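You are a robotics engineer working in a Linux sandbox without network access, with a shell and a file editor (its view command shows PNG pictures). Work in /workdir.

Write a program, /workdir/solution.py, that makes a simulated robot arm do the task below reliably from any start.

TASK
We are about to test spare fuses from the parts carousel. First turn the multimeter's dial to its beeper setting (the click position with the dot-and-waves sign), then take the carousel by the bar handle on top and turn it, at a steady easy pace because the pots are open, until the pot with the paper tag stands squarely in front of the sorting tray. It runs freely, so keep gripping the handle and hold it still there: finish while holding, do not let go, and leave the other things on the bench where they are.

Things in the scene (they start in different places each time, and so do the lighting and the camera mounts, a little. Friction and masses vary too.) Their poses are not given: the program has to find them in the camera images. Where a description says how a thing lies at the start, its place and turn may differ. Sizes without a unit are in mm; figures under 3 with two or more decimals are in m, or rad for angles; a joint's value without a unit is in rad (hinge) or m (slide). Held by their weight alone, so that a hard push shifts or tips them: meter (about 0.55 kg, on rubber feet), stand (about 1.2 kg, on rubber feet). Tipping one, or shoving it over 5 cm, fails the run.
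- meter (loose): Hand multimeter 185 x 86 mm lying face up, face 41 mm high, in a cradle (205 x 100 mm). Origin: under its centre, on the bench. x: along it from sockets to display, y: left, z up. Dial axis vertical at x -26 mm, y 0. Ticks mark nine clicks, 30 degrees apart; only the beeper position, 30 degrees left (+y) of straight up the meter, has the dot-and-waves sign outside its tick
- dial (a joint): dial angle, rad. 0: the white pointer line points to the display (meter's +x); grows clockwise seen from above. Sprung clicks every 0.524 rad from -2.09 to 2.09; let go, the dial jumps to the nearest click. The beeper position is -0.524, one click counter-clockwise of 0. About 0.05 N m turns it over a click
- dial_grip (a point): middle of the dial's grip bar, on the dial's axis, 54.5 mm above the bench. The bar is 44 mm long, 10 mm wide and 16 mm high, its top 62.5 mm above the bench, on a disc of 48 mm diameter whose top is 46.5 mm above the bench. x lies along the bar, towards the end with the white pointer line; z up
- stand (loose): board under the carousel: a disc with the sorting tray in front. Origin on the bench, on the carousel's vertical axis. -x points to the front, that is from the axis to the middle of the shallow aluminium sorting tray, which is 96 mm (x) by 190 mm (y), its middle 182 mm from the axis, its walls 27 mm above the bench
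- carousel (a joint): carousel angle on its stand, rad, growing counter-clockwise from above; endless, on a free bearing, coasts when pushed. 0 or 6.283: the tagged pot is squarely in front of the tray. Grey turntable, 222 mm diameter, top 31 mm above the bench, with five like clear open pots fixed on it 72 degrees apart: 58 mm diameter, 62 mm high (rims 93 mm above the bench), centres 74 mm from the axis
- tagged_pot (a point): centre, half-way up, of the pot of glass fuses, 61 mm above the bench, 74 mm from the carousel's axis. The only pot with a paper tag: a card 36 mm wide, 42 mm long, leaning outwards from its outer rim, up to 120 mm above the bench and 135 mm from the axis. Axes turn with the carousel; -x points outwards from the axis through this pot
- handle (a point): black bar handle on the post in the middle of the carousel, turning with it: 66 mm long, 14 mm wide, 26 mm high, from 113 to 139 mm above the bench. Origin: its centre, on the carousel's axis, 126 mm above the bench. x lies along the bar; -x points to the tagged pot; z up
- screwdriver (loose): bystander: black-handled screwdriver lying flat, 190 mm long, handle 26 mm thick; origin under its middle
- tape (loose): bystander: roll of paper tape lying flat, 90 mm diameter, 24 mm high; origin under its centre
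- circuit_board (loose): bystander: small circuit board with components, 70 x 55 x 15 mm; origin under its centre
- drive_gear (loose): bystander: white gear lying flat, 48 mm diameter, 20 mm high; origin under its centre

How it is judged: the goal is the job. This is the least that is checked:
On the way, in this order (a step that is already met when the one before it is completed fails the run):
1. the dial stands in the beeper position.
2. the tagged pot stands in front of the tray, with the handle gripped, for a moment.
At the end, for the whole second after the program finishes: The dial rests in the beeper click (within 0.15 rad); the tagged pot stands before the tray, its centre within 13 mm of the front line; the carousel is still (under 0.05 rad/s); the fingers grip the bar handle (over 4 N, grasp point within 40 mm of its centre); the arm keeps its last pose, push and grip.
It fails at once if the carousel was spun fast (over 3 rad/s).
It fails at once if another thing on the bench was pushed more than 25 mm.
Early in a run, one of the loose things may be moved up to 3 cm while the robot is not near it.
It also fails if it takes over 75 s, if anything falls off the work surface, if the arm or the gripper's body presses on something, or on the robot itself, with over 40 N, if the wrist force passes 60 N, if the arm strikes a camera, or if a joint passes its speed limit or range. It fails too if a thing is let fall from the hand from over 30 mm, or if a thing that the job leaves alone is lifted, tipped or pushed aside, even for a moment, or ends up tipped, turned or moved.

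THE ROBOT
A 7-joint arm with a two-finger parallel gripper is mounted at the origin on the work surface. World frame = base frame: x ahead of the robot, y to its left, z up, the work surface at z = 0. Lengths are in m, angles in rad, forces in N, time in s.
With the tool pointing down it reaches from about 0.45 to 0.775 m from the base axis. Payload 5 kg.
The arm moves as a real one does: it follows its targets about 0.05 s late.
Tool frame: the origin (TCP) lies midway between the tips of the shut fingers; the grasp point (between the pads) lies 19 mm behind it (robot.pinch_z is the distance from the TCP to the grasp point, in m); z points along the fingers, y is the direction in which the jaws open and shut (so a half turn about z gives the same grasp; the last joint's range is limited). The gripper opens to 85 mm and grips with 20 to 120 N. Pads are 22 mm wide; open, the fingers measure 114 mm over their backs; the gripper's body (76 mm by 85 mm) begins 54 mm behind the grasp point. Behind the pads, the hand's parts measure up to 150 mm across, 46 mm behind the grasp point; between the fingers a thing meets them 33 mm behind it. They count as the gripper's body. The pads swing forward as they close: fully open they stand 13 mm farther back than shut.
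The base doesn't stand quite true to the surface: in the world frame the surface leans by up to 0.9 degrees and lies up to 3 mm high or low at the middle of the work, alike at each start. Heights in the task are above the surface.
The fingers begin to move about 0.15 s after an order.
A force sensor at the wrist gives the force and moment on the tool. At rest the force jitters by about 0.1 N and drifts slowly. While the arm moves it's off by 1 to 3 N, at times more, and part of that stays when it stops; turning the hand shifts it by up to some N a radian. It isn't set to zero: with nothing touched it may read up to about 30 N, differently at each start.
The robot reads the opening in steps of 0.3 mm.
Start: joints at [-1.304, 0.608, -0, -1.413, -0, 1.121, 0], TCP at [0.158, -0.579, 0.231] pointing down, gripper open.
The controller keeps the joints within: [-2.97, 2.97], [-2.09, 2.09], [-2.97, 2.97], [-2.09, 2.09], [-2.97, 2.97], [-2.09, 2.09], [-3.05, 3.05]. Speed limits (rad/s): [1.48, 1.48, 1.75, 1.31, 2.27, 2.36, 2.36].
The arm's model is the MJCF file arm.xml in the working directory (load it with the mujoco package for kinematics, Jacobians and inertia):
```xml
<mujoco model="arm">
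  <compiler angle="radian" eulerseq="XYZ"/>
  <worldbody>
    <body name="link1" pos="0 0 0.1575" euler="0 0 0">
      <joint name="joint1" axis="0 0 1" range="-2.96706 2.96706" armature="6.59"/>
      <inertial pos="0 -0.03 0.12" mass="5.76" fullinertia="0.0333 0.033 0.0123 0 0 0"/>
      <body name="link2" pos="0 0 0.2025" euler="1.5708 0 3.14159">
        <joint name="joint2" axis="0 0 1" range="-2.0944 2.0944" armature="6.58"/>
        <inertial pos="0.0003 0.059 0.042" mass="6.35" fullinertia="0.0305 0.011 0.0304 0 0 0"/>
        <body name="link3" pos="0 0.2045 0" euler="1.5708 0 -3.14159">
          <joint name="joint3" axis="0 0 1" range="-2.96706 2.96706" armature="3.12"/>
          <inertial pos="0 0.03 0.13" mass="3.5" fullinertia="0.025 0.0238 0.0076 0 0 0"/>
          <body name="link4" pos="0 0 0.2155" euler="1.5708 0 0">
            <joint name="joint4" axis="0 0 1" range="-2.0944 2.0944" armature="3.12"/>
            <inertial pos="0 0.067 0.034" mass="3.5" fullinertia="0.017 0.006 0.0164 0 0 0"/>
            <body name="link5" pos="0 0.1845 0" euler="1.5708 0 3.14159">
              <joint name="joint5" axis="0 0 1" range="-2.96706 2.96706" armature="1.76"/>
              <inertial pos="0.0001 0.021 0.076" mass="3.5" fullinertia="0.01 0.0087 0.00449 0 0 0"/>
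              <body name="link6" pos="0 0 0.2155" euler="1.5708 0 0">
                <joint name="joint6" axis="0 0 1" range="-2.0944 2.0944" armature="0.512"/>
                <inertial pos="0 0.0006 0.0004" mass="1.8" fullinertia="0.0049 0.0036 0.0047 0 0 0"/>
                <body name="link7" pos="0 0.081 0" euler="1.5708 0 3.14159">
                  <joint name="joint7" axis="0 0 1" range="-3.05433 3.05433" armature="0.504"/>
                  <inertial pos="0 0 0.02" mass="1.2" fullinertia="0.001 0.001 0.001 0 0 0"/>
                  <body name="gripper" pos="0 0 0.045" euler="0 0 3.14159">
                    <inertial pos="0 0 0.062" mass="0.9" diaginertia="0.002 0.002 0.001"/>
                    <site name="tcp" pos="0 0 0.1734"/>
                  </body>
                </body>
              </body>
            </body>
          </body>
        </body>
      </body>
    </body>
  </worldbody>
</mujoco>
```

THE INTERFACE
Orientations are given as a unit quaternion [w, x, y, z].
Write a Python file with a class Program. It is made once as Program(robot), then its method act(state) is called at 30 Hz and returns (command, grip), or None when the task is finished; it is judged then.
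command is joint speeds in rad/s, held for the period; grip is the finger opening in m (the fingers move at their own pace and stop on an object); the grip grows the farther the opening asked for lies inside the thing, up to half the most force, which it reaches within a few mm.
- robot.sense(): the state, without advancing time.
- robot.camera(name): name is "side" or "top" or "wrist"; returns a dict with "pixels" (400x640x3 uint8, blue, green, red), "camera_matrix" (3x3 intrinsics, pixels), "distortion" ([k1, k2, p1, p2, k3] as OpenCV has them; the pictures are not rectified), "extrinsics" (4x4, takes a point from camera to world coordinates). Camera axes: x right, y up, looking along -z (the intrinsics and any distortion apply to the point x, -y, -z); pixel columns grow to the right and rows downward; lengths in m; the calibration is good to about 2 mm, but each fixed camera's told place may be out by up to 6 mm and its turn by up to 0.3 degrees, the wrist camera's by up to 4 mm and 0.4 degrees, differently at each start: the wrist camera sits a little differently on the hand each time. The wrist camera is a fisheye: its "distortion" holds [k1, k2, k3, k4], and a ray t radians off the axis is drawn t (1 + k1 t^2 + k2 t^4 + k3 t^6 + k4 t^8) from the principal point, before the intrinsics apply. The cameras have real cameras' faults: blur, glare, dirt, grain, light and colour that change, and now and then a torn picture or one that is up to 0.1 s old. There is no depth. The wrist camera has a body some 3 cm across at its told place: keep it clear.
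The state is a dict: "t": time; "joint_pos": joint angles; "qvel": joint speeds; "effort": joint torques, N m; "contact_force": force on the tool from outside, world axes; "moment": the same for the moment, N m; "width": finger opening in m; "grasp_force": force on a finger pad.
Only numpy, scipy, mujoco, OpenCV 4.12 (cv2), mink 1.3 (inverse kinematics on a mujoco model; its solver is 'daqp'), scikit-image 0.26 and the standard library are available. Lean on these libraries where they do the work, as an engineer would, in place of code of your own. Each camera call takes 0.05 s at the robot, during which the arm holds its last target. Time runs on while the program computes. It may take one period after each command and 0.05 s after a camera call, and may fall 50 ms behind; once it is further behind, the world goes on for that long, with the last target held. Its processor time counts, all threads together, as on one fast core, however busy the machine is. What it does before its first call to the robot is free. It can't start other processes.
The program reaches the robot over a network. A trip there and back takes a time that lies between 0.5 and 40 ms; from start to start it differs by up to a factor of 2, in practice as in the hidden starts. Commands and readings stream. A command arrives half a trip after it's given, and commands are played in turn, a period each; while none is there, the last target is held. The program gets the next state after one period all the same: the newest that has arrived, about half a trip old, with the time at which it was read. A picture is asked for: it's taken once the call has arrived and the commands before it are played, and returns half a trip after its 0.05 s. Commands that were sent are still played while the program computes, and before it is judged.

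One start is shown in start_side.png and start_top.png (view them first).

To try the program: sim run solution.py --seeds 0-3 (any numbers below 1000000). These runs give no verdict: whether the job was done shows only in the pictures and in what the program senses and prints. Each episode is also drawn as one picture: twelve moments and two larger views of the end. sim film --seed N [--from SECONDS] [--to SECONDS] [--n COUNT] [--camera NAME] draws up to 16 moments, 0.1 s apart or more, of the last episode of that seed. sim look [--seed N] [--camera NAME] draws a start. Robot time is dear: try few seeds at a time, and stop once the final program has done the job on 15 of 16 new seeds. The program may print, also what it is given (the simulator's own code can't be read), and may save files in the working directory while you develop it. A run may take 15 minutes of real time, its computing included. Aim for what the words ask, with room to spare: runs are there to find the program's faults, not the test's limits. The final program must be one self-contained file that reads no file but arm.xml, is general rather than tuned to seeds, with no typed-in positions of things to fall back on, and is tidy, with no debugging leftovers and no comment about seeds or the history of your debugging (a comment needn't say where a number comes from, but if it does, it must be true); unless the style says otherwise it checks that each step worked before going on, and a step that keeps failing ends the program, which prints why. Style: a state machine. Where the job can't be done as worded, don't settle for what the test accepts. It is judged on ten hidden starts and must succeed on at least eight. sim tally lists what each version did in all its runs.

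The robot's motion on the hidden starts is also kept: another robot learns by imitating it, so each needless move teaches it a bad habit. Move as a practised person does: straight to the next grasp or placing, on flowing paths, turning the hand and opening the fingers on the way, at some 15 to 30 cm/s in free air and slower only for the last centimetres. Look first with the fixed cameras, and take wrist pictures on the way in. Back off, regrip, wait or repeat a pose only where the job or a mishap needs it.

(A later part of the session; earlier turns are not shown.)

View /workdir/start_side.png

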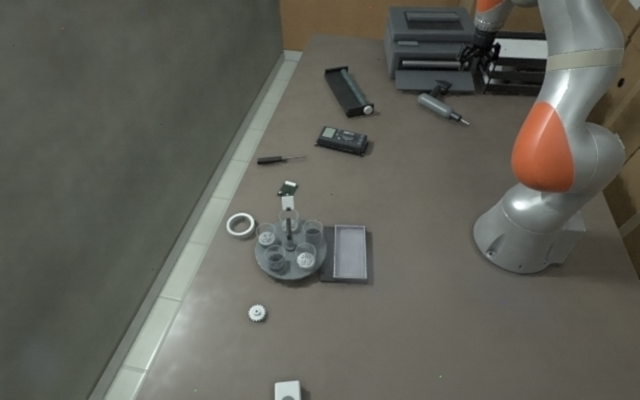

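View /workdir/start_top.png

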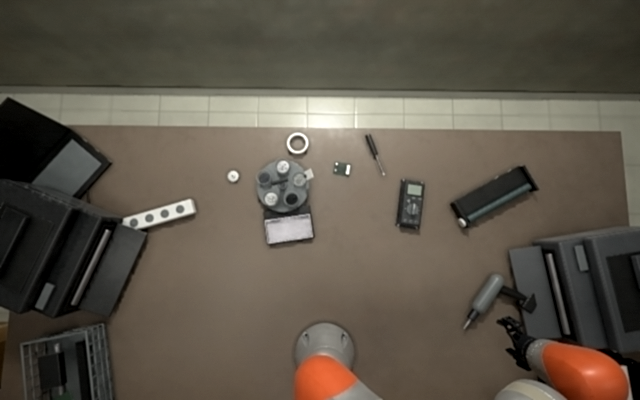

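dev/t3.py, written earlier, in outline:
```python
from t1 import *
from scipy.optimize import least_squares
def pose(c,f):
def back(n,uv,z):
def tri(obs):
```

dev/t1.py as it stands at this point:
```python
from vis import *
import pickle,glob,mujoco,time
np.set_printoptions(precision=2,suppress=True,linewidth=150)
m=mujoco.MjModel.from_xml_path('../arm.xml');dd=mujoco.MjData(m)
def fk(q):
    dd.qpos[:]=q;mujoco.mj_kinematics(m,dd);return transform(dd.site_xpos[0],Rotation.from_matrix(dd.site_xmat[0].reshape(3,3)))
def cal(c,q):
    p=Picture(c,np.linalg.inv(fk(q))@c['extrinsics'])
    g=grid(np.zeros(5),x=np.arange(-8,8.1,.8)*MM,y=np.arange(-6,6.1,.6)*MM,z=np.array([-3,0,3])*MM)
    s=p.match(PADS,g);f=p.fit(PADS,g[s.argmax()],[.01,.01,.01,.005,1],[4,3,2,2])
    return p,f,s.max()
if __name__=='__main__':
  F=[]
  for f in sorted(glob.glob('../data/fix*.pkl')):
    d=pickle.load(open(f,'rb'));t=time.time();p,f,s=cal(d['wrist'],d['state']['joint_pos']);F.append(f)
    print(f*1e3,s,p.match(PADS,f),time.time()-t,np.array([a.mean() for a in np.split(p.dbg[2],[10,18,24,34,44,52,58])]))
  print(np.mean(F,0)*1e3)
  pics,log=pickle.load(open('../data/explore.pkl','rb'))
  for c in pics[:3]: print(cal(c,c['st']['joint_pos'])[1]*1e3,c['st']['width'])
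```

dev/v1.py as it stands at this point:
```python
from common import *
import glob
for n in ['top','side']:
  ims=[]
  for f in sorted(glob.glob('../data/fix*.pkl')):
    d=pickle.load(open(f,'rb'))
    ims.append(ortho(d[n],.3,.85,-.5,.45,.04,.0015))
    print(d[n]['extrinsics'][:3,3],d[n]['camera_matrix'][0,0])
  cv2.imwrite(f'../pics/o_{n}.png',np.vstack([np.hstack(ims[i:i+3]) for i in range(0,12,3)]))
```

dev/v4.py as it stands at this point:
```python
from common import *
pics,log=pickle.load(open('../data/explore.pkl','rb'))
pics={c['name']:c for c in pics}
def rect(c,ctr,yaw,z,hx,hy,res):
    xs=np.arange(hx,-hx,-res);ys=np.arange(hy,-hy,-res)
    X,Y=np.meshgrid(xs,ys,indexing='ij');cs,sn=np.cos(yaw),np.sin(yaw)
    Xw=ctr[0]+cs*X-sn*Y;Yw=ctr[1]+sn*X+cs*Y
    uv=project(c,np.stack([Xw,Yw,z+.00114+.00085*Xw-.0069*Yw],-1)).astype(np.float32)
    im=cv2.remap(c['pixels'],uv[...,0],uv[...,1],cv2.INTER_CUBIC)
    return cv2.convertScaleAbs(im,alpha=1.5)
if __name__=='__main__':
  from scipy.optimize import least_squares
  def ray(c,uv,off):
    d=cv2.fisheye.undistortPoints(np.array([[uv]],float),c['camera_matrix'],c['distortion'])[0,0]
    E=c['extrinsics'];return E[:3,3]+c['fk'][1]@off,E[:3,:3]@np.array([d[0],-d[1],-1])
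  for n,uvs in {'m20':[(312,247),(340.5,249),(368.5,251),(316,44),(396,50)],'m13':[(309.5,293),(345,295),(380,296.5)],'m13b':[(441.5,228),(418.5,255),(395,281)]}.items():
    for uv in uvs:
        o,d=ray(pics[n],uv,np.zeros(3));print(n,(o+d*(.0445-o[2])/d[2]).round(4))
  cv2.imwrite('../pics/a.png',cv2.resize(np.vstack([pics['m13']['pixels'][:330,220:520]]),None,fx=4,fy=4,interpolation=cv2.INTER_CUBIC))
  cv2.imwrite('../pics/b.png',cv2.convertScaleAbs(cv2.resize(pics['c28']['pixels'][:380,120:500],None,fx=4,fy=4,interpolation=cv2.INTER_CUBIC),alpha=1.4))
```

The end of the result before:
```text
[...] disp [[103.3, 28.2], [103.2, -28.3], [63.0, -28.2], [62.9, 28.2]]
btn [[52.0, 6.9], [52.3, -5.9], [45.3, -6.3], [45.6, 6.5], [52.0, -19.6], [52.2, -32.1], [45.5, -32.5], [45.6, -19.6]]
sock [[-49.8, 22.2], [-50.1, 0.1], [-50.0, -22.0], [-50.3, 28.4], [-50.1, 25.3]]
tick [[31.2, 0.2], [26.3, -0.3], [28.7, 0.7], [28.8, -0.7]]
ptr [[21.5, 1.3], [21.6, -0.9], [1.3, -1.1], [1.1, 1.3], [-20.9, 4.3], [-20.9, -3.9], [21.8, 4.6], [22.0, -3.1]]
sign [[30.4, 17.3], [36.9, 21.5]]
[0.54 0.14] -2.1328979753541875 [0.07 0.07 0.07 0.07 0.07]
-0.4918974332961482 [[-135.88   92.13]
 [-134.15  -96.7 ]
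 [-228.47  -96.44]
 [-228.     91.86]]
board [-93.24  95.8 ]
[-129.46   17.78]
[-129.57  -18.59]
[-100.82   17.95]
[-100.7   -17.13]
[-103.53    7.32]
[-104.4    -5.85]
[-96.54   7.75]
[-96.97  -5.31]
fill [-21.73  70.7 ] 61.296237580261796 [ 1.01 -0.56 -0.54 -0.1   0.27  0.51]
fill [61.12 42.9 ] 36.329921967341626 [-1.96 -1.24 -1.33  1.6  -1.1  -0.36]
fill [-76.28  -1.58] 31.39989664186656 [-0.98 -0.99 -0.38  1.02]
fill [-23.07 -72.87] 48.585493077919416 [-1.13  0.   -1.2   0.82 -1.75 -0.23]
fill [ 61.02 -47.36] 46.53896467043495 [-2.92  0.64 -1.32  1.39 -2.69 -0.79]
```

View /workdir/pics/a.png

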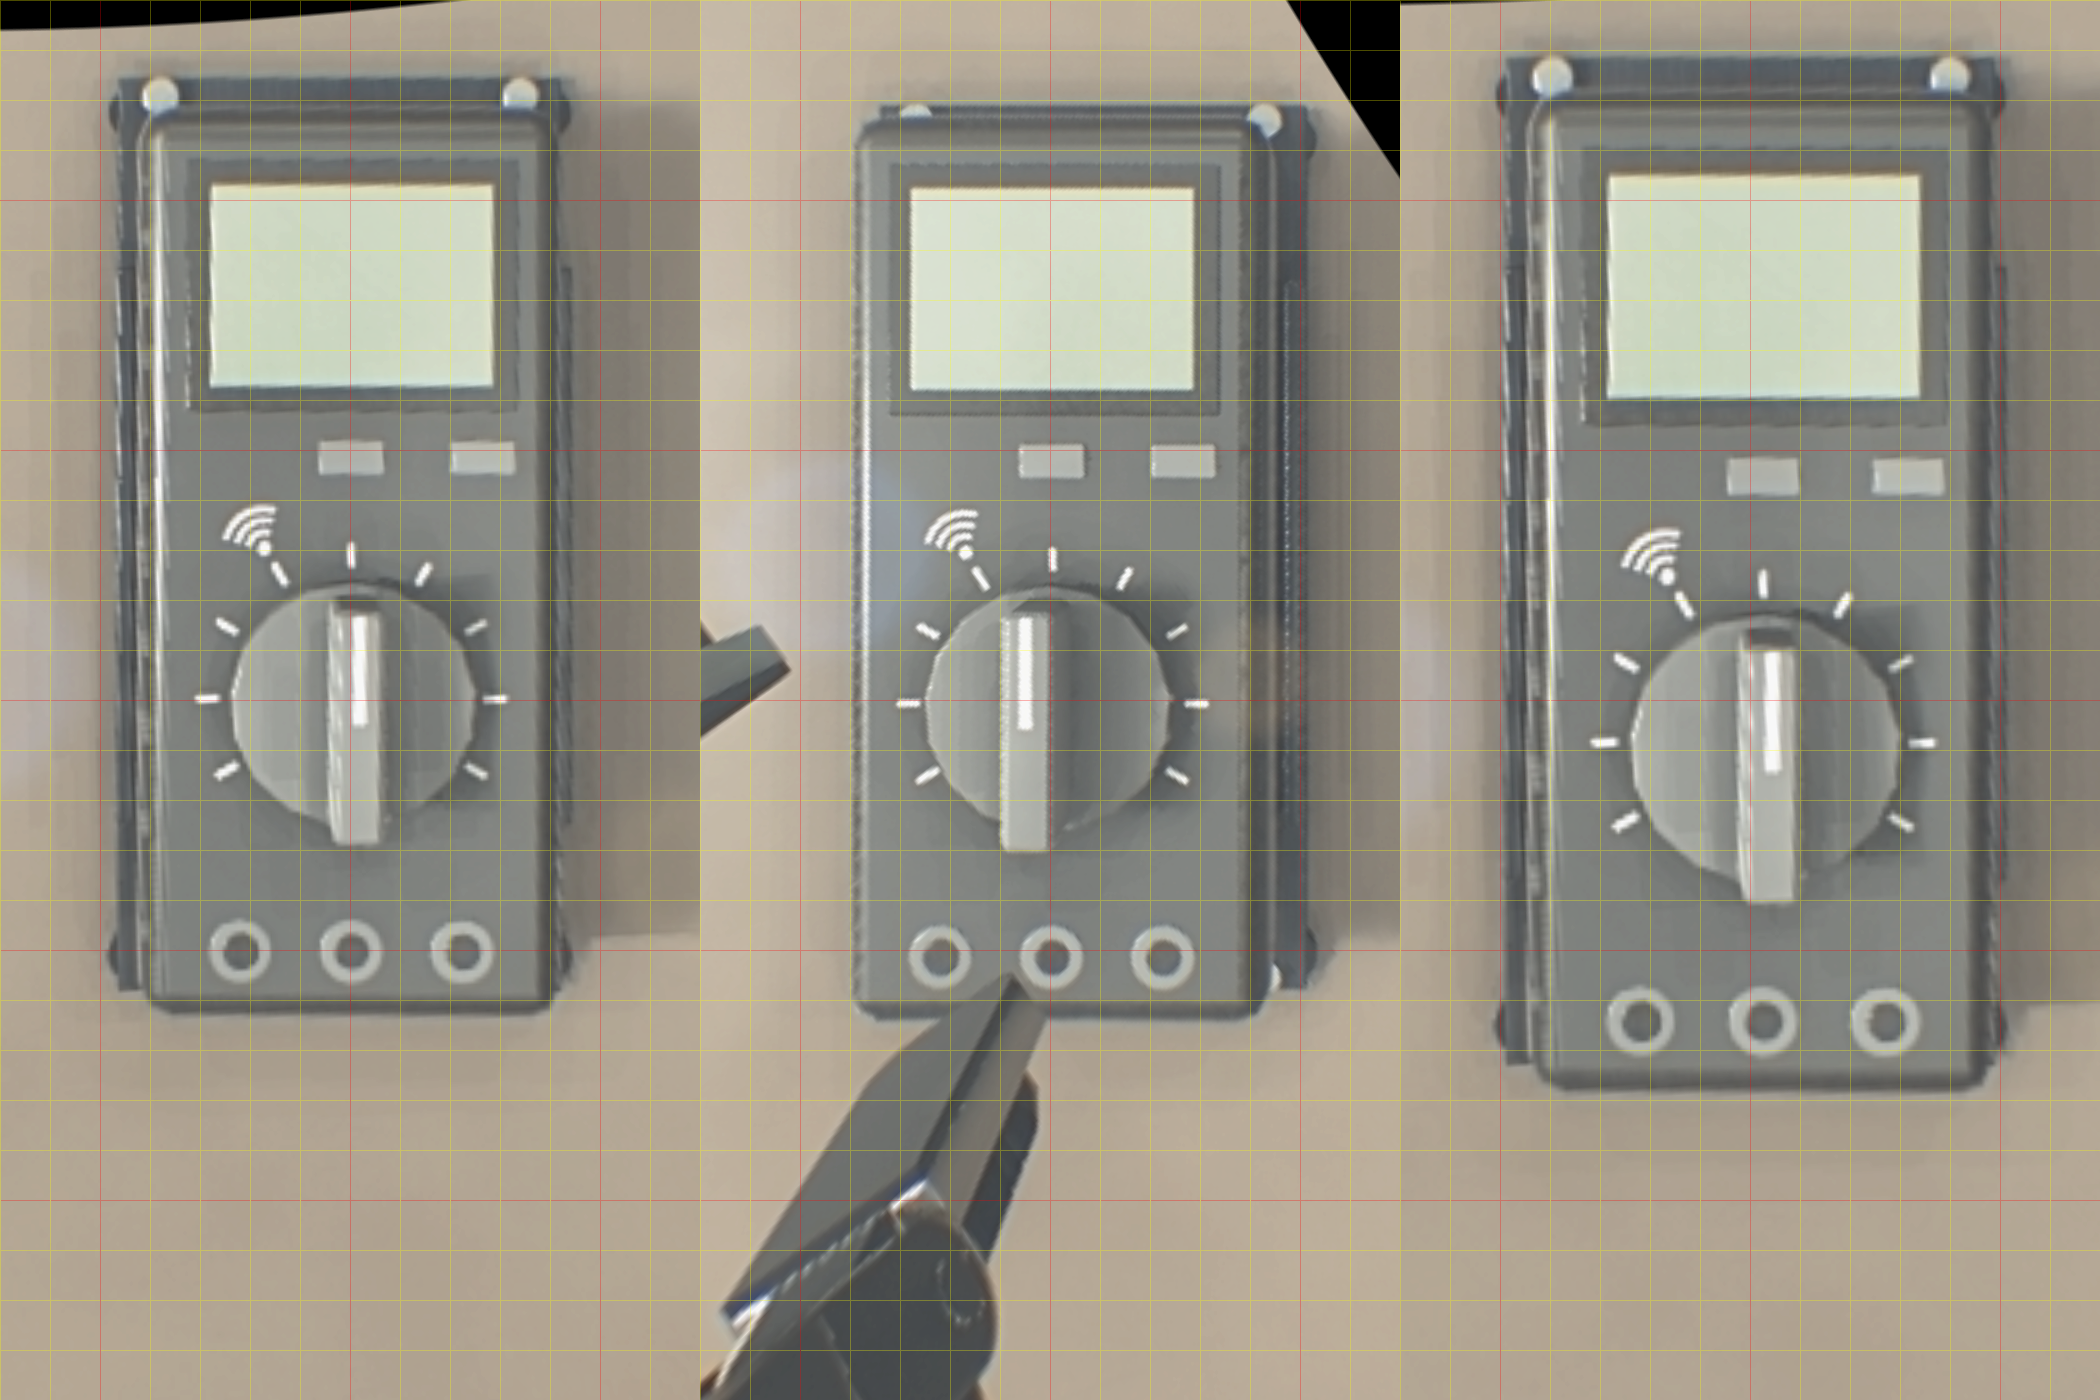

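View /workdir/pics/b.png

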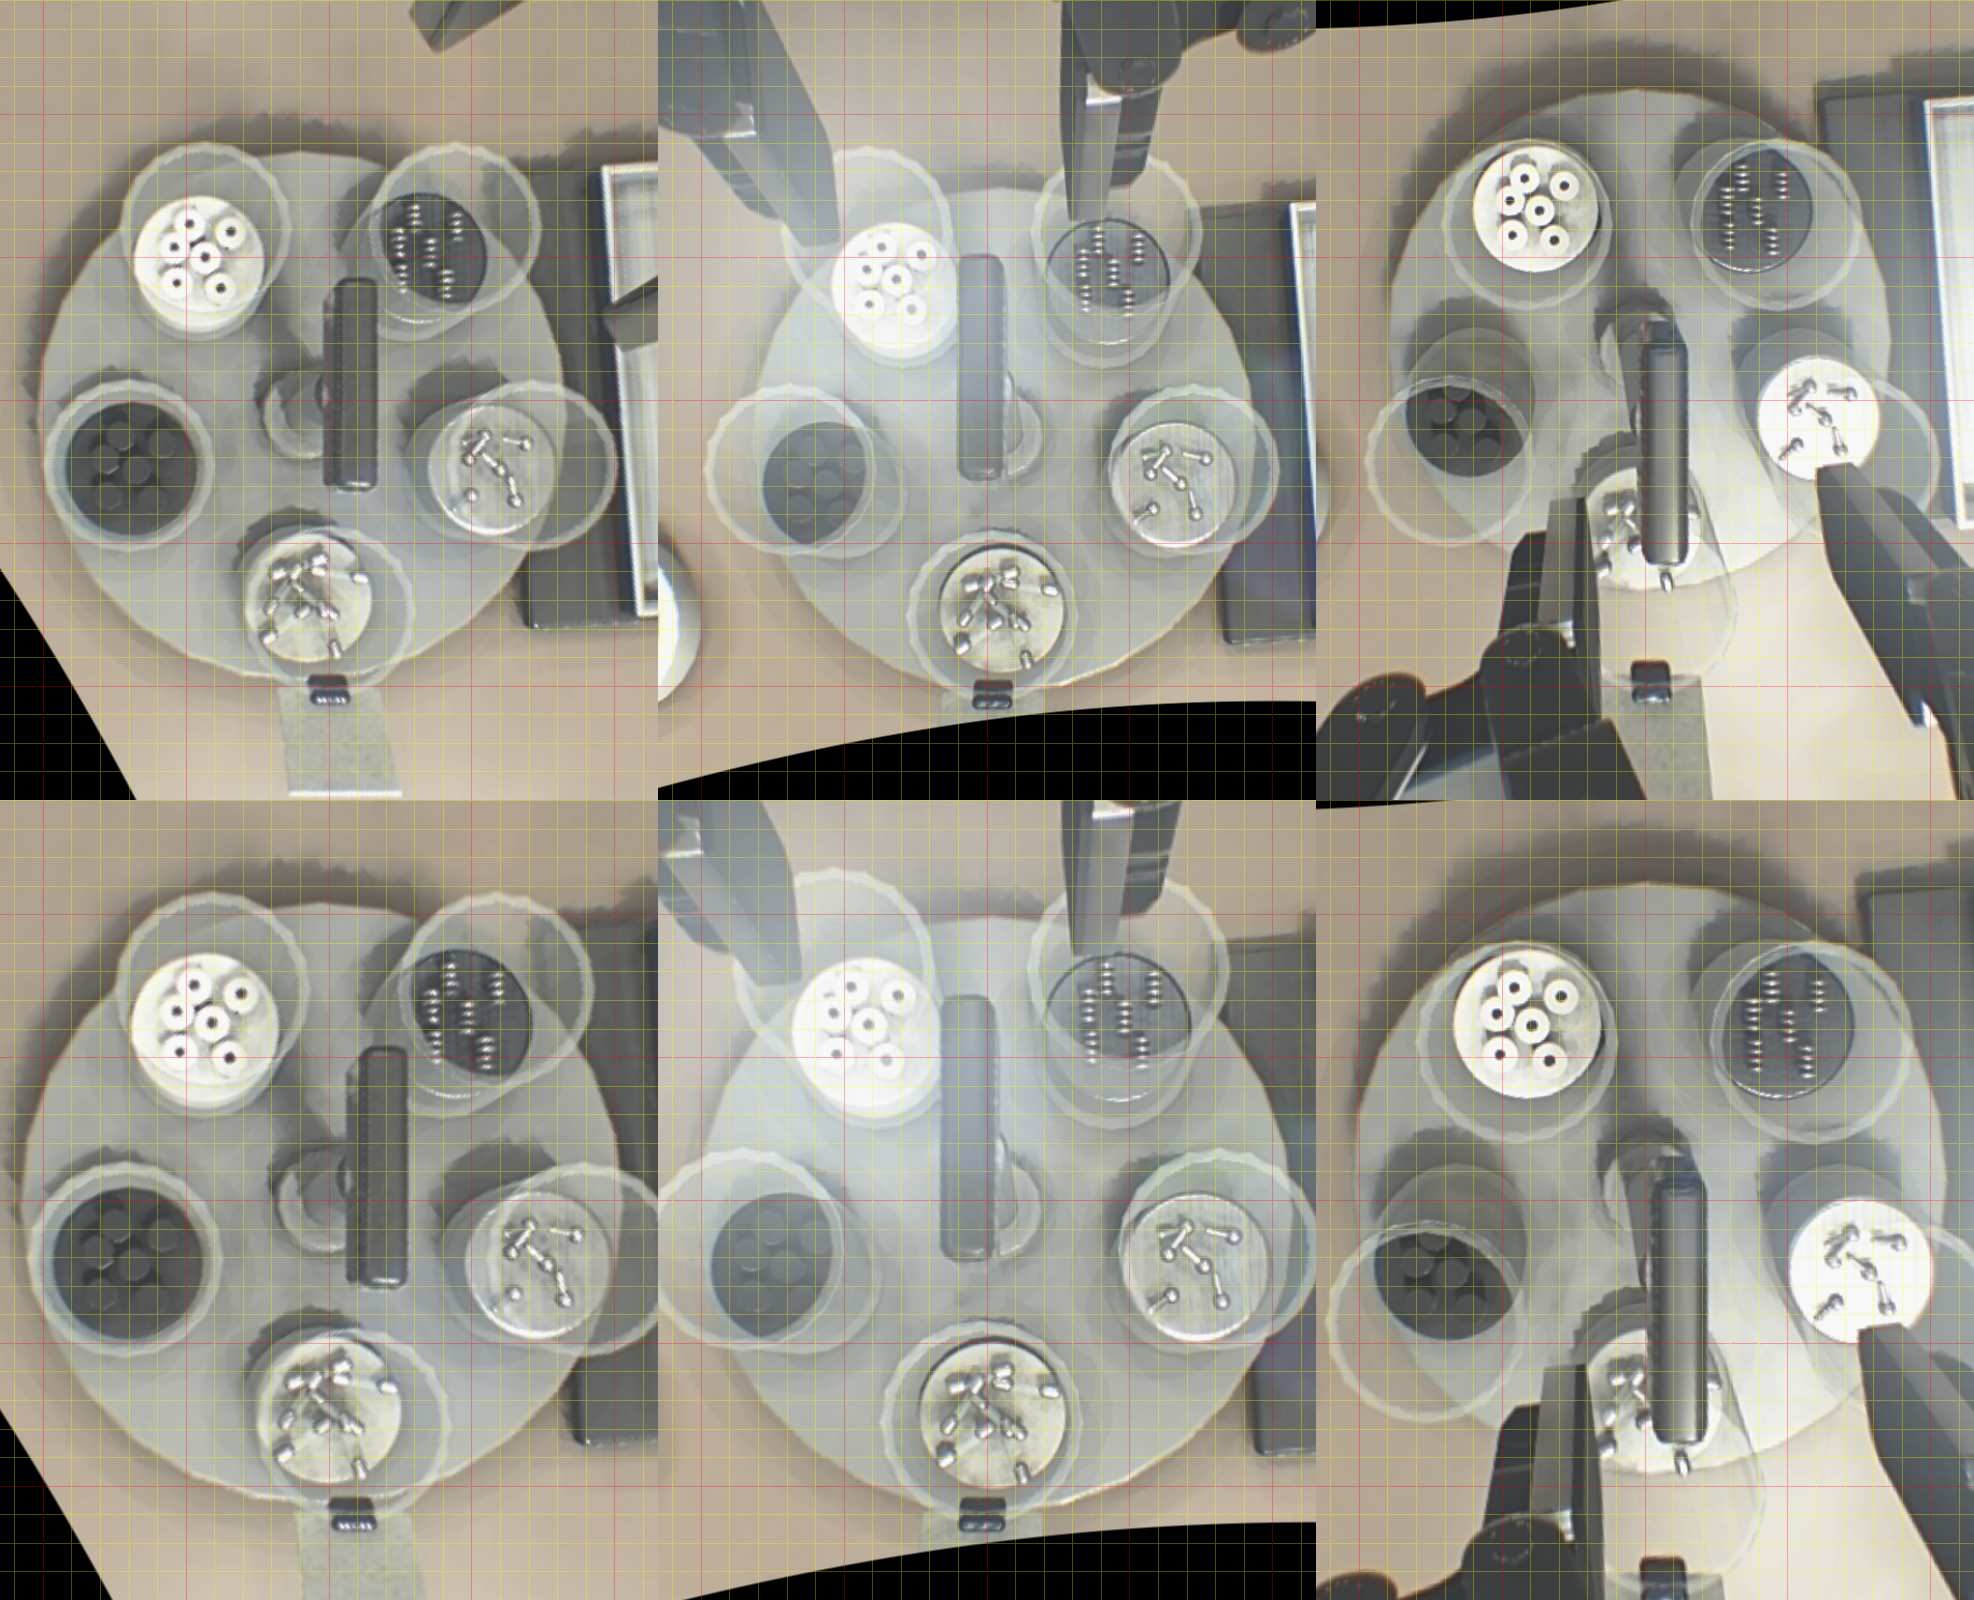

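```bash
cd /workdir/dev; cat >> vis.py <<'E'

CLICK = np.pi / 6
DISPLAY = box(63, 103, -28, 28, 42, BRIGHT, 8)
BUTTONS = [box(45.5, 52, y - 6.4, y + 6.4, 43, BRIGHT, 4) for y in (0, -26)]
SOCKETS = [circle(-50, y, 42, 6.2, BRIGHT, 10) for y in (-22, 0, 22)]
TICKS = [turned(box(26.4, 31.3, -0.8, 0.8, 41, BRIGHT, 2), k * CLICK) for k in range(-4, 5)]
POINTER = box(1.2, 21.5, -1.2, 1.2, 62.5, BRIGHT, 2)
METER_SHAPE = Model([DISPLAY, box(-72, 125, -48, 48, 22, DARK, 16)])
METER_DETAIL = Model([DISPLAY, *BUTTONS, *SOCKETS, *TICKS], [POINTER])
DIAL_POINTER = Model(rotor=[POINTER])
DIAL_BAR = Model(rotor=[box(-22, 22, -5, 5, 58, EITHER, 5), box(1.2, 21.5, -3, 3, 62.5, BRIGHT, 4)])

POTS = [k * 2 * np.pi / 5 for k in range(5)]
TRAY = box(-230, -134, -95, 95, 27, BRIGHT, 14)
BOARD = [line((-100, 98, 12), (-134, 98, 12), DARK, 3), line((-134, -98, 12), (-100, -98, 12), DARK, 3)]
TURNTABLE = circle(0, 0, 31, 111, EITHER, 40)
RIMS = [turned(circle(-74, 0, 93, radius, shade, 20), a) for a in POTS for radius, shade in ((29.2, BRIGHT), (26.8, DARK))]
FILLS = [turned(circle(-74, 0, 47, 25.5, shade, 12), a) for a, shade in zip(POTS, (BRIGHT, BRIGHT, DARK, BRIGHT, DARK))]
HANDLE = box(-33, 33, -8, 8, 130, DARK, 6)
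TAG = outline([(-130, -18, 120), (-102, -18, 93), (-102, 18, 93), (-130, 18, 120)], BRIGHT, 6)
CLIP = box(-104, -97, -6.5, 6.5, 97, DARK, 4)
STAND_SHAPE = Model([TRAY, *BOARD, TURNTABLE])
CAROUSEL_SHAPE = Model([TRAY, TURNTABLE], [*FILLS, HANDLE])
CAROUSEL_DETAIL = Model([TRAY, TURNTABLE], RIMS)
CAROUSEL_MARKS = Model(rotor=[*FILLS, HANDLE, TAG, CLIP])


def sweep(picture, model, poses, xs, ys):
    step = xs[1] - xs[0]
    points, tangents = model.place(poses * [0, 0, 0, 1, 1])
    cells = np.rint(points[..., :2] / step).astype(int)
    margin = np.abs(cells).max()
    cells += margin
    heights, level = np.unique(model.points[:, 2], return_inverse=True)
    x, y = (v[0] + step * np.arange(-margin, len(v) + margin) for v in (xs, ys))
    fields = []
    for z in heights:
        plane = np.stack(np.meshgrid(x, y, [z]), -1)[:, :, 0].astype(np.float32)
        fields.append(cv2.split(edge_field(cv2.GaussianBlur(sample(picture.grey, picture.project(plane)), (0, 0), 0.6), 21)))
    scores = np.zeros((len(poses), len(ys), len(xs)), np.float32)
    for score, at, along in zip(scores, cells.tolist(), tangents.tolist()):
        for (i, j), (tx, ty, _), k, shade in zip(at, along, level, model.shade):
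            window = np.s_[j:j + len(ys), i:i + len(xs)]
            response = cv2.addWeighted(fields[k][0][window], -ty, fields[k][1][window], tx, 0)
            cv2.scaleAdd(response if shade else np.abs(response), shade or 1, score, score)
    return scores / len(model.shade)
E
cat > t4.py <<'E'
from t3 import *
def overlay(p,M,f,k=2):
    im=cv2.cvtColor(cv2.resize(p.grey,None,fx=k,fy=k,interpolation=cv2.INTER_CUBIC).clip(0,255).astype(np.uint8),8)
    for u in p.draw(M,f)[0]: cv2.circle(im,tuple(((u+.5)*k-.5).round().astype(int)),1,(0,0,255),-1)
    return im
obs=[]
for n in ['m20','m13','m09','m13b','c28','c20','c20b','shut']:
    M,g=(METER_DETAIL,[.385,-.3257,0,-.357,0]) if n[0]=='m' else (CAROUSEL_DETAIL,[*(back('c28',(326,159),93)*0+[.5385,.1365]),0,-.492,-2.133+.492])
    if n[0]!='m':
        G=grid(np.array(g),x=np.arange(-8,9)*MM,y=np.arange(-8,9)*MM);g=G[P[n].match(M,G).argmax()]
    ff=P[n].fit(M,g,[.02,.02,.01,.2,.2],[4,3,2,2]);print(n,ff*1e3,P[n].match(M,ff));obs.append((n,M,ff,*P[n].dbg))
def res(x):
    r=[x[3:6]*1e2*.3]
    for n,M,ff,found,trust,miss in obs:
        p=P[n];T=fk(pics[n]['st']['joint_pos']);C=np.linalg.inv(transform(x[:3],Rotation.from_rotvec(x[3:6])))
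        p.pose=np.linalg.inv(BENCH)@T@C@np.linalg.inv(T)@pics[n]['extrinsics']
        px,nn=p.draw(M,x[6:11] if n[0]=='m' else x[11:]);r.append(((found-px)*nn).sum(-1)*np.sqrt(trust))
    return np.concatenate(r)
r=least_squares(res,np.r_[f[:3],0,0,0,obs[0][2],obs[4][2]],loss='cauchy',f_scale=.5,x_scale=1e-3);print(r.x*1e3,np.median(np.abs(r.fun)))
E
python t4.py
cat > t5.py <<'E'
from t1 import *
def overlay(im,p,M,f,k):
    for u in p.draw(M,f)[0]: cv2.circle(im,tuple(((u+.5)*k-.5).round().astype(int)),1,(0,0,255),-1)
xs=np.arange(.33,.78,.004);ys=np.arange(-.55,.55,.004);ims=[]
for fn in sorted(glob.glob('../data/fix*.pkl')):
    d=pickle.load(open(fn,'rb'));ps=[Picture(d[n],np.linalg.inv(BENCH)@d[n]['extrinsics']) for n in ['top','side']]
    I=[cv2.resize(d[n]['pixels'],None,fx=2,fy=2,interpolation=cv2.INTER_CUBIC) for n in ['top','side']]
    for M,Rm,A in [(METER_SHAPE,DIAL_BAR,np.arange(-4,5)*CLICK),(STAND_SHAPE,CAROUSEL_MARKS,np.arange(0,6.28,.04))]:
        t=time.time();poses=grid(np.zeros(5),yaw=np.arange(-np.pi,np.pi,.1))
        S=[sweep(p,M,poses,xs,ys) for p in ps]
        tot=sum(np.array([cv2.dilate(s,np.ones((5,5))) for s in s_]) for s_ in S)
        k,j,i=np.unravel_index(tot.argmax(),tot.shape);g=poses[k]+[xs[i],ys[j],0,0,0];b=tot.max();tot[:,max(j-10,0):j+10,max(i-10,0):i+10]=0
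        print(fn[-6:-4],g,'%.2f %.2f t=%.2f'%(b,tot.max(),time.time()-t))
        for p,im in zip(ps,I):
            G=grid(g,x=np.arange(-15,16,3)*MM,y=np.arange(-15,16,3)*MM,yaw=[-.05,0,.05]);f=p.fit(M,G[p.match(M,G).argmax()],[.01,.01,1e-4,.1,1],[2,1.5])
            s=p.match(Rm,grid(f,joint=A));f[4]=A[s.argmax()]
            print('     ',f*1e3,p.match(M,f),s if len(s)<10 else (s.max(),s[np.abs(wrap(A-f[4]))>.3].max()));overlay(im,p,M,f,2);overlay(im,p,Rm,f,2)
    ims.append(np.hstack([I[0][260:560,440:920],I[1][240:640,440:900][::1][:300]]))
cv2.imwrite('../pics/a.png',np.vstack([np.hstack(ims[i:i+2]) for i in range(0,12,2)]))
E
python t5.py
```

```text
[-4.39  1.37  1.17  4.46  0.  ]
m20 [ 384.93 -325.83   -0.46 -358.91    6.72] [0.94]
m13 [ 385.1  -325.52    0.08 -358.62    5.93] [0.95]
m09 [ 385.14 -325.33    0.38 -358.58    5.74] [0.96]
m13b [ 384.11 -325.86    0.08 -359.35    1.7 ] [0.96]
c28 [  536.85   137.31    -0.39  -481.77 -1651.85] [0.67]
c20 [  536.74   139.12     0.04  -484.17 -1649.04] [0.6]
c20b [  534.5    137.25     1.37  -480.49 -1655.29] [0.53]
shut [  536.97   137.58    -0.51  -480.92 -1651.44] [0.61]
[    0.15     8.76  1608.65    -4.59     2.25    -3.17   385.51  -335.83  1607.72  -365.84    -1.42   537.12   127.28  1607.81  -488.82 -1651.94] 0.30323192373830266
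00 [ 0.39 -0.31  0.   -0.44  0.  ] 1.11 0.88 t=0.15
      [ 390.31 -322.86    0.   -405.56    0.  ] [0.62] [0.21 0.22 0.3  0.47 0.59 0.28 0.22 0.12 0.17]
      [ 399.11 -296.79   -0.   -359.1  1047.2 ] [0.53] [0.22 0.19 0.21 0.18 0.2  0.21 0.23 0.19 0.23]
00 [ 0.52  0.13  0.   -0.44  0.  ] 1.45 0.95 t=0.23
      [ 526.93  129.14   -0.   -476.84 4640.  ] [0.75] (np.float64(0.7662754523109403), np.float64(0.13648170983765218))
      [ 528.98  135.08    0.   -478.92 4640.  ] [0.81] (np.float64(0.5744737924624164), np.float64(0.2136230049093988))
01 [ 0.48 -0.31  0.   -0.44  0.  ] 1.11 0.84 t=0.14
      [  493.63  -319.55     0.    -462.45 -1047.2 ] [0.73] [0.24 0.32 0.61 0.28 0.2  0.19 0.19 0.2  0.45]
      [ 495.7  -295.2    -0.   -443.68 -523.6 ] [0.45] [0.19 0.16 0.15 0.36 0.34 0.26 0.26 0.24 0.25]
01 [0.56 0.08 0.   0.06 0.  ] 1.58 1.20 t=0.22
      [ 571.29   88.57    0.     47.66 5080.  ] [0.82] (np.float64(0.7703642149327046), np.float64(0.12382930150338523))
      [ 564.06   89.59    0.     43.04 5080.  ] [0.76] (np.float64(0.5828790631532283), np.float64(0.18268446949099082))
02 [ 0.39 -0.27  0.   -0.04  0.  ] 1.26 0.86 t=0.14
      [ 396.87 -279.07    0.    -66.18 -523.6 ] [0.77] [0.25 0.28 0.39 0.67 0.33 0.22 0.16 0.17 0.25]
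      [ 403.26 -265.3     0.    -87.85 2094.4 ] [0.54] [0.16 0.07 0.14 0.24 0.43 0.41 0.31 0.29 0.46]
02 [ 0.47  0.18  0.   -0.14  0.  ] 1.52 0.89 t=0.21
      [ 476.61  187.8     0.   -127.08 4760.  ] [0.81] (np.float64(0.7626771697280185), np.float64(0.13593168077556253))
      [ 482.01  177.94   -0.   -135.92 4800.  ] [0.78] (np.float64(0.6393397910924561), np.float64(0.16902728269024217))
03 [ 0.53 -0.36  0.    0.06  0.  ] 1.14 0.83 t=0.13
      [ 536.41 -363.84    0.     45.27 -523.6 ] [0.61] [0.27 0.23 0.34 0.51 0.32 0.25 0.22 0.18 0.23]
      [ 533.59 -343.71    0.     55.73 1047.2 ] [0.52] [0.14 0.05 0.12 0.13 0.31 0.36 0.37 0.23 0.32]
03 [0.59 0.23 0.   0.26 0.  ] 1.51 1.05 t=0.22
      [ 599.2   231.39    0.    235.85 1400.  ] [0.76] (np.float64(0.7069866194797783), np.float64(0.23939532811223665))
      [ 599.31  234.75    0.    237.61 1400.  ] [0.76] (np.float64(0.6462402969857863), np.float64(0.21504704931647603))
04 [ 0.38 -0.23  0.   -0.04  0.  ] 1.44 0.96 t=0.12
      [ 385.72 -217.81    0.    -65.56    0.  ] [0.87] [0.27 0.24 0.26 0.43 0.6  0.28 0.2  0.17 0.19]
      [ 386.25 -228.66   -0.      7.12  523.6 ] [0.59] [0.28 0.17 0.32 0.29 0.46 0.49 0.31 0.1  0.28]
04 [ 0.51  0.1   0.   -0.34  0.  ] 1.54 0.99 t=0.21
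      [ 514.26  106.74   -0.   -376.91 3680.  ] [0.84] (np.float64(0.7330359118053564), np.float64(0.1252523651519158))
      [ 513.73  104.31    0.   -372.9  3680.  ] [0.79] (np.float64(0.5923759916590422), np.float64(0.15509941495877483))
05 [ 0.42 -0.2   0.   -0.24  0.  ] 1.24 0.87 t=0.13
      [  425.95  -208.35     0.    -213.29 -1047.2 ] [0.7] [0.25 0.35 0.57 0.26 0.2  0.18 0.19 0.22 0.4 ]
      [ 430.83 -188.54    0.   -183.06    0.  ] [0.55] [0.22 0.19 0.08 0.35 0.36 0.31 0.25 0.27 0.22]
05 [ 0.63  0.11  0.   -0.54  0.  ] 1.46 1.06 t=0.21
      [ 634.88  117.5     0.   -499.15 1760.  ] [0.81] (np.float64(0.7434438155820593), np.float64(0.2316311896210795))
      [ 634.09  120.36    0.   -496.93 1760.  ] [0.77] (np.float64(0.6730879213590015), np.float64(0.15958316588488314))
06 [ 0.55 -0.33  0.   -0.14  0.  ] 1.31 0.89 t=0.12
      [ 554.45 -340.62    0.   -133.81    0.  ] [0.76] [0.26 0.27 0.26 0.37 0.59 0.34 0.21 0.16 0.14]
      [ 555.65 -331.7     0.   -198.6  -523.6 ] [0.45] [0.3  0.1  0.18 0.46 0.37 0.26 0.17 0.09 0.07]
06 [ 0.59  0.24  0.   -0.04  0.  ] 1.61 0.95 t=0.20
      [ 600.86  241.17    0.    -37.59 1440.  ] [0.81] (np.float64(0.6929257520447515), np.float64(0.1955880070838462))
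      [ 603.93  245.37    0.    -45.83 1440.  ] [0.79] (np.float64(0.6859540612766396), np.float64(0.1765268167603227))
07 [ 0.52 -0.26  0.   -0.14  0.  ] 1.29 0.90 t=0.13
      [ 532.65 -270.9     0.   -165.03 -523.6 ] [0.71] [0.18 0.23 0.44 0.56 0.28 0.18 0.19 0.19 0.31]
      [ 534.04 -248.78   -0.   -128.57  523.6 ] [0.53] [0.28 0.13 0.1  0.1  0.28 0.34 0.31 0.25 0.27]
07 [0.61 0.13 0.   0.36 0.  ] 1.40 0.96 t=0.20
      [ 625.21  121.29   -0.    302.16 3000.  ] [0.75] (np.float64(0.6684021735360024), np.float64(0.19249931098638823))
      [ 625.05  127.63    0.    306.89 3000.  ] [0.74] (np.float64(0.5826337691353838), np.float64(0.20712320121808614))
08 [ 0.4  -0.29  0.   -0.04  0.  ] 1.23 0.92 t=0.13
      [  409.26  -304.25     0.      -4.17 -1047.2 ] [0.71] [0.29 0.34 0.6  0.35 0.28 0.21 0.17 0.15 0.3 ]
      [ 407.99 -284.07    0.    -59.11  523.6 ] [0.57] [0.37 0.21 0.06 0.21 0.36 0.39 0.29 0.23 0.13]
08 [ 0.53  0.19  0.   -0.44  0.  ] 1.52 1.19 t=0.21
      [ 540.39  201.18    0.   -390.33 3040.  ] [0.86] (np.float64(0.7264646243453935), np.float64(0.09216235520905476))
      [ 537.57  197.14    0.   -396.3  3040.  ] [0.77] (np.float64(0.6119460662553022), np.float64(0.1572294941881124))
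09 [ 0.42 -0.28  0.   -0.44  0.  ] 1.17 0.85 t=0.12
      [ 427.03 -291.84    0.   -398.48 -523.6 ] [0.77] [0.24 0.24 0.35 0.53 0.26 0.25 0.15 0.12 0.16]
      [ 433.74 -262.62   -0.   -379.45 2094.4 ] [0.47] [0.14 0.07 0.1  0.38 0.39 0.34 0.27 0.26 0.41]
09 [ 0.61  0.25  0.   -0.04  0.  ] 1.57 0.99 t=0.20
      [ 612.17  251.52    0.    -72.83 5200.  ] [0.83] (np.float64(0.7541667231960536), np.float64(0.18237243344281276))
      [ 609.28  257.53   -0.    -71.9  5200.  ] [0.79] (np.float64(0.5869092374548871), np.float64(0.16867435891672664))
10 [ 0.5  -0.29  0.   -0.24  0.  ] 1.21 0.79 t=0.12
      [ 507.96 -286.17    0.   -293.96 -523.6 ] [0.7] [0.25 0.27 0.39 0.43 0.21 0.2  0.17 0.15 0.23]
      [ 500.24 -280.3     0.   -194.46 -523.6 ] [0.49] [0.17 0.09 0.22 0.52 0.51 0.42 0.27 0.22 0.48]
10 [0.64 0.07 0.   0.26 0.  ] 1.43 1.12 t=0.20
      [ 646.18   72.78    0.    303.61 4160.  ] [0.84] (np.float64(0.7450642924066284), np.float64(0.16462585989223988))
      [ 640.48   81.59   -0.    302.97 4200.  ] [0.76] (np.float64(0.6427319648353657), np.float64(0.2647864853634896))
11 [ 0.43 -0.33  0.   -0.54  0.  ] 1.21 0.85 t=0.14
      [ 416.68 -330.33    0.   -515.79 -523.6 ] [0.69] [0.31 0.32 0.33 0.48 0.37 0.23 0.19 0.2  0.22]
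      [  435.37  -323.42     0.    -632.67 -2094.4 ] [0.49] [0.32 0.3  0.27 0.32 0.18 0.31 0.3  0.26 0.13]
11 [ 0.53 -0.    0.    0.46  0.  ] 1.24 0.90 t=0.20
      [ 537.19    6.61   -0.    443.54 3720.  ] [0.57] (np.float64(0.5714173943721349), np.float64(0.09532772992276574))
      [ 544.49    6.49    0.    458.98 3720.  ] [0.68] (np.float64(0.55634374962267), np.float64(0.24571288201641178))
```

```bash
cd /workdir/dev; sed -i 's/r=\[x\[3:6\]\*1e2\*.3\]/r=[x[3:6]*1e2*.3,x[[8,13]]*1e5]/' t4.py; python t4.py | tail -1
sed -i 's/^METER_SHAPE.*/METER_SHAPE = Model([DISPLAY, box(-76.5, 128.5, -50, 50, 6, DARK, 20), box(-66.5, 118.5, -43, 43, 37, DARK, 20)])/' vis.py
sed -i 's/,(STAND_SHAPE,CAROUSEL_MARKS,np.arange(0,6.28,.04))\]/]/; s/I\[0\]\[260:560,440:920\],I\[1\]\[240:640,440:900\]\[::1\]\[:300\]/I[0][260:560,660:960],I[1][180:480,560:860]/; s/ims\[i:i+2\]) for i in range(0,12,2)/ims[i:i+3]) for i in range(0,12,3)/' t5.py; python t5.py
```

View /workdir/pics/a.png

```text
[   -3.43     1.4      0.88    -4.55     2.04    -2.94   384.15  -324.74    -0.    -365.63    -1.36   535.76   138.39     0.    -488.59 -1651.9 ] 0.30335612679641943
00 [ 0.38 -0.33  0.   -0.34  0.  ] 1.04 0.70 t=0.22
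      [ 386.96 -331.18    0.   -302.13  523.6 ] [0.52] [0.19 0.14 0.14 0.28 0.39 0.52 0.28 0.16 0.22]
      [ 390.93 -318.09   -0.   -339.66    0.  ] [0.5] [0.18 0.12 0.14 0.41 0.6  0.49 0.36 0.21 0.25]
01 [ 0.48 -0.32  0.   -0.44  0.  ] 1.02 0.71 t=0.20
      [  492.29  -321.5      0.    -438.53 -1047.2 ] [0.55] [0.23 0.28 0.6  0.34 0.22 0.22 0.19 0.19 0.46]
      [  487.68  -311.93     0.    -456.59 -1047.2 ] [0.46] [0.12 0.21 0.62 0.24 0.23 0.28 0.2  0.14 0.44]
02 [ 0.39 -0.29  0.   -0.04  0.  ] 0.93 0.74 t=0.20
      [ 396.85 -279.52    0.    -61.13 -523.6 ] [0.52] [0.24 0.27 0.37 0.69 0.35 0.22 0.16 0.16 0.25]
      [  402.01  -285.63     0.     -83.33 -1047.2 ] [0.43] [0.15 0.23 0.57 0.5  0.39 0.19 0.11 0.08 0.3 ]
03 [ 0.53 -0.38  0.    0.16  0.  ] 0.90 0.80 t=0.18
      [ 536.46 -369.55    0.    106.26    0.  ] [0.45] [0.18 0.15 0.29 0.35 0.67 0.36 0.19 0.13 0.23]
      [ 535.51 -370.74   -0.    128.88    0.  ] [0.39] [0.15 0.11 0.28 0.42 0.55 0.52 0.27 0.12 0.3 ]
04 [ 0.38 -0.23  0.   -0.04  0.  ] 1.23 0.86 t=0.17
      [ 385.87 -219.69    0.    -53.22    0.  ] [0.68] [0.23 0.22 0.21 0.35 0.71 0.34 0.19 0.15 0.16]
      [ 386.86 -221.03   -0.    -58.31    0.  ] [0.53] [0.32 0.18 0.31 0.45 0.47 0.36 0.21 0.05 0.12]
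05 [ 0.42 -0.22  0.   -0.14  0.  ] 1.01 0.74 t=0.17
      [  425.12  -213.57     0.    -154.77 -1047.2 ] [0.56] [0.21 0.31 0.64 0.35 0.27 0.22 0.17 0.23 0.48]
      [  428.04  -207.14    -0.    -186.77 -1047.2 ] [0.48] [0.07 0.33 0.55 0.32 0.28 0.25 0.09 0.12 0.41]
06 [ 0.55 -0.35  0.   -0.14  0.  ] 1.06 0.78 t=0.17
      [ 554.21 -341.51    0.   -128.92    0.  ] [0.61] [0.24 0.25 0.24 0.33 0.64 0.37 0.22 0.14 0.13]
      [ 555.26 -334.9    -0.   -158.01    0.  ] [0.46] [0.14 0.14 0.19 0.42 0.51 0.35 0.14 0.13 0.13]
07 [ 0.52 -0.28  0.   -0.14  0.  ] 1.07 0.82 t=0.16
      [ 532.1  -275.27    0.   -120.59 -523.6 ] [0.58] [0.16 0.26 0.35 0.69 0.4  0.24 0.21 0.23 0.36]
      [ 531.97 -267.8     0.   -140.59 -523.6 ] [0.5] [0.11 0.12 0.39 0.53 0.46 0.28 0.13 0.08 0.32]
08 [ 0.4  -0.31  0.   -0.04  0.  ] 0.99 0.86 t=0.16
      [  409.53  -304.57     0.      -2.48 -1047.2 ] [0.52] [0.29 0.35 0.6  0.34 0.28 0.22 0.17 0.16 0.3 ]
      [  407.87  -303.77     0.     -70.05 -1047.2 ] [0.47] [0.04 0.38 0.4  0.25 0.24 0.16 0.03 0.16 0.36]
09 [ 0.42 -0.29  0.   -0.34  0.  ] 1.04 0.73 t=0.18
      [ 426.64 -292.64    0.   -388.13 -523.6 ] [0.6] [0.23 0.23 0.33 0.56 0.29 0.26 0.14 0.1  0.16]
      [  426.82  -280.34     0.    -406.46 -1047.2 ] [0.48] [0.17 0.12 0.52 0.43 0.36 0.26 0.12 0.03 0.25]
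10 [ 0.5  -0.29  0.   -0.24  0.  ] 1.02 0.70 t=0.17
      [ 505.54 -290.66    0.   -259.36 -523.6 ] [0.54] [0.18 0.17 0.25 0.54 0.38 0.29 0.17 0.13 0.25]
      [ 503.2  -271.64   -0.   -286.08 -523.6 ] [0.51] [0.12 0.1  0.47 0.53 0.47 0.3  0.11 0.04 0.28]
11 [ 0.42 -0.34  0.   -0.54  0.  ] 0.99 0.76 t=0.17
      [ 414.88 -333.34    0.   -478.8     0.  ] [0.56] [0.28 0.3  0.28 0.37 0.6  0.29 0.19 0.19 0.18]
      [ 429.34 -332.3     0.   -505.67 -523.6 ] [0.43] [0.33 0.16 0.28 0.52 0.46 0.3  0.17 0.05 0.08]
```

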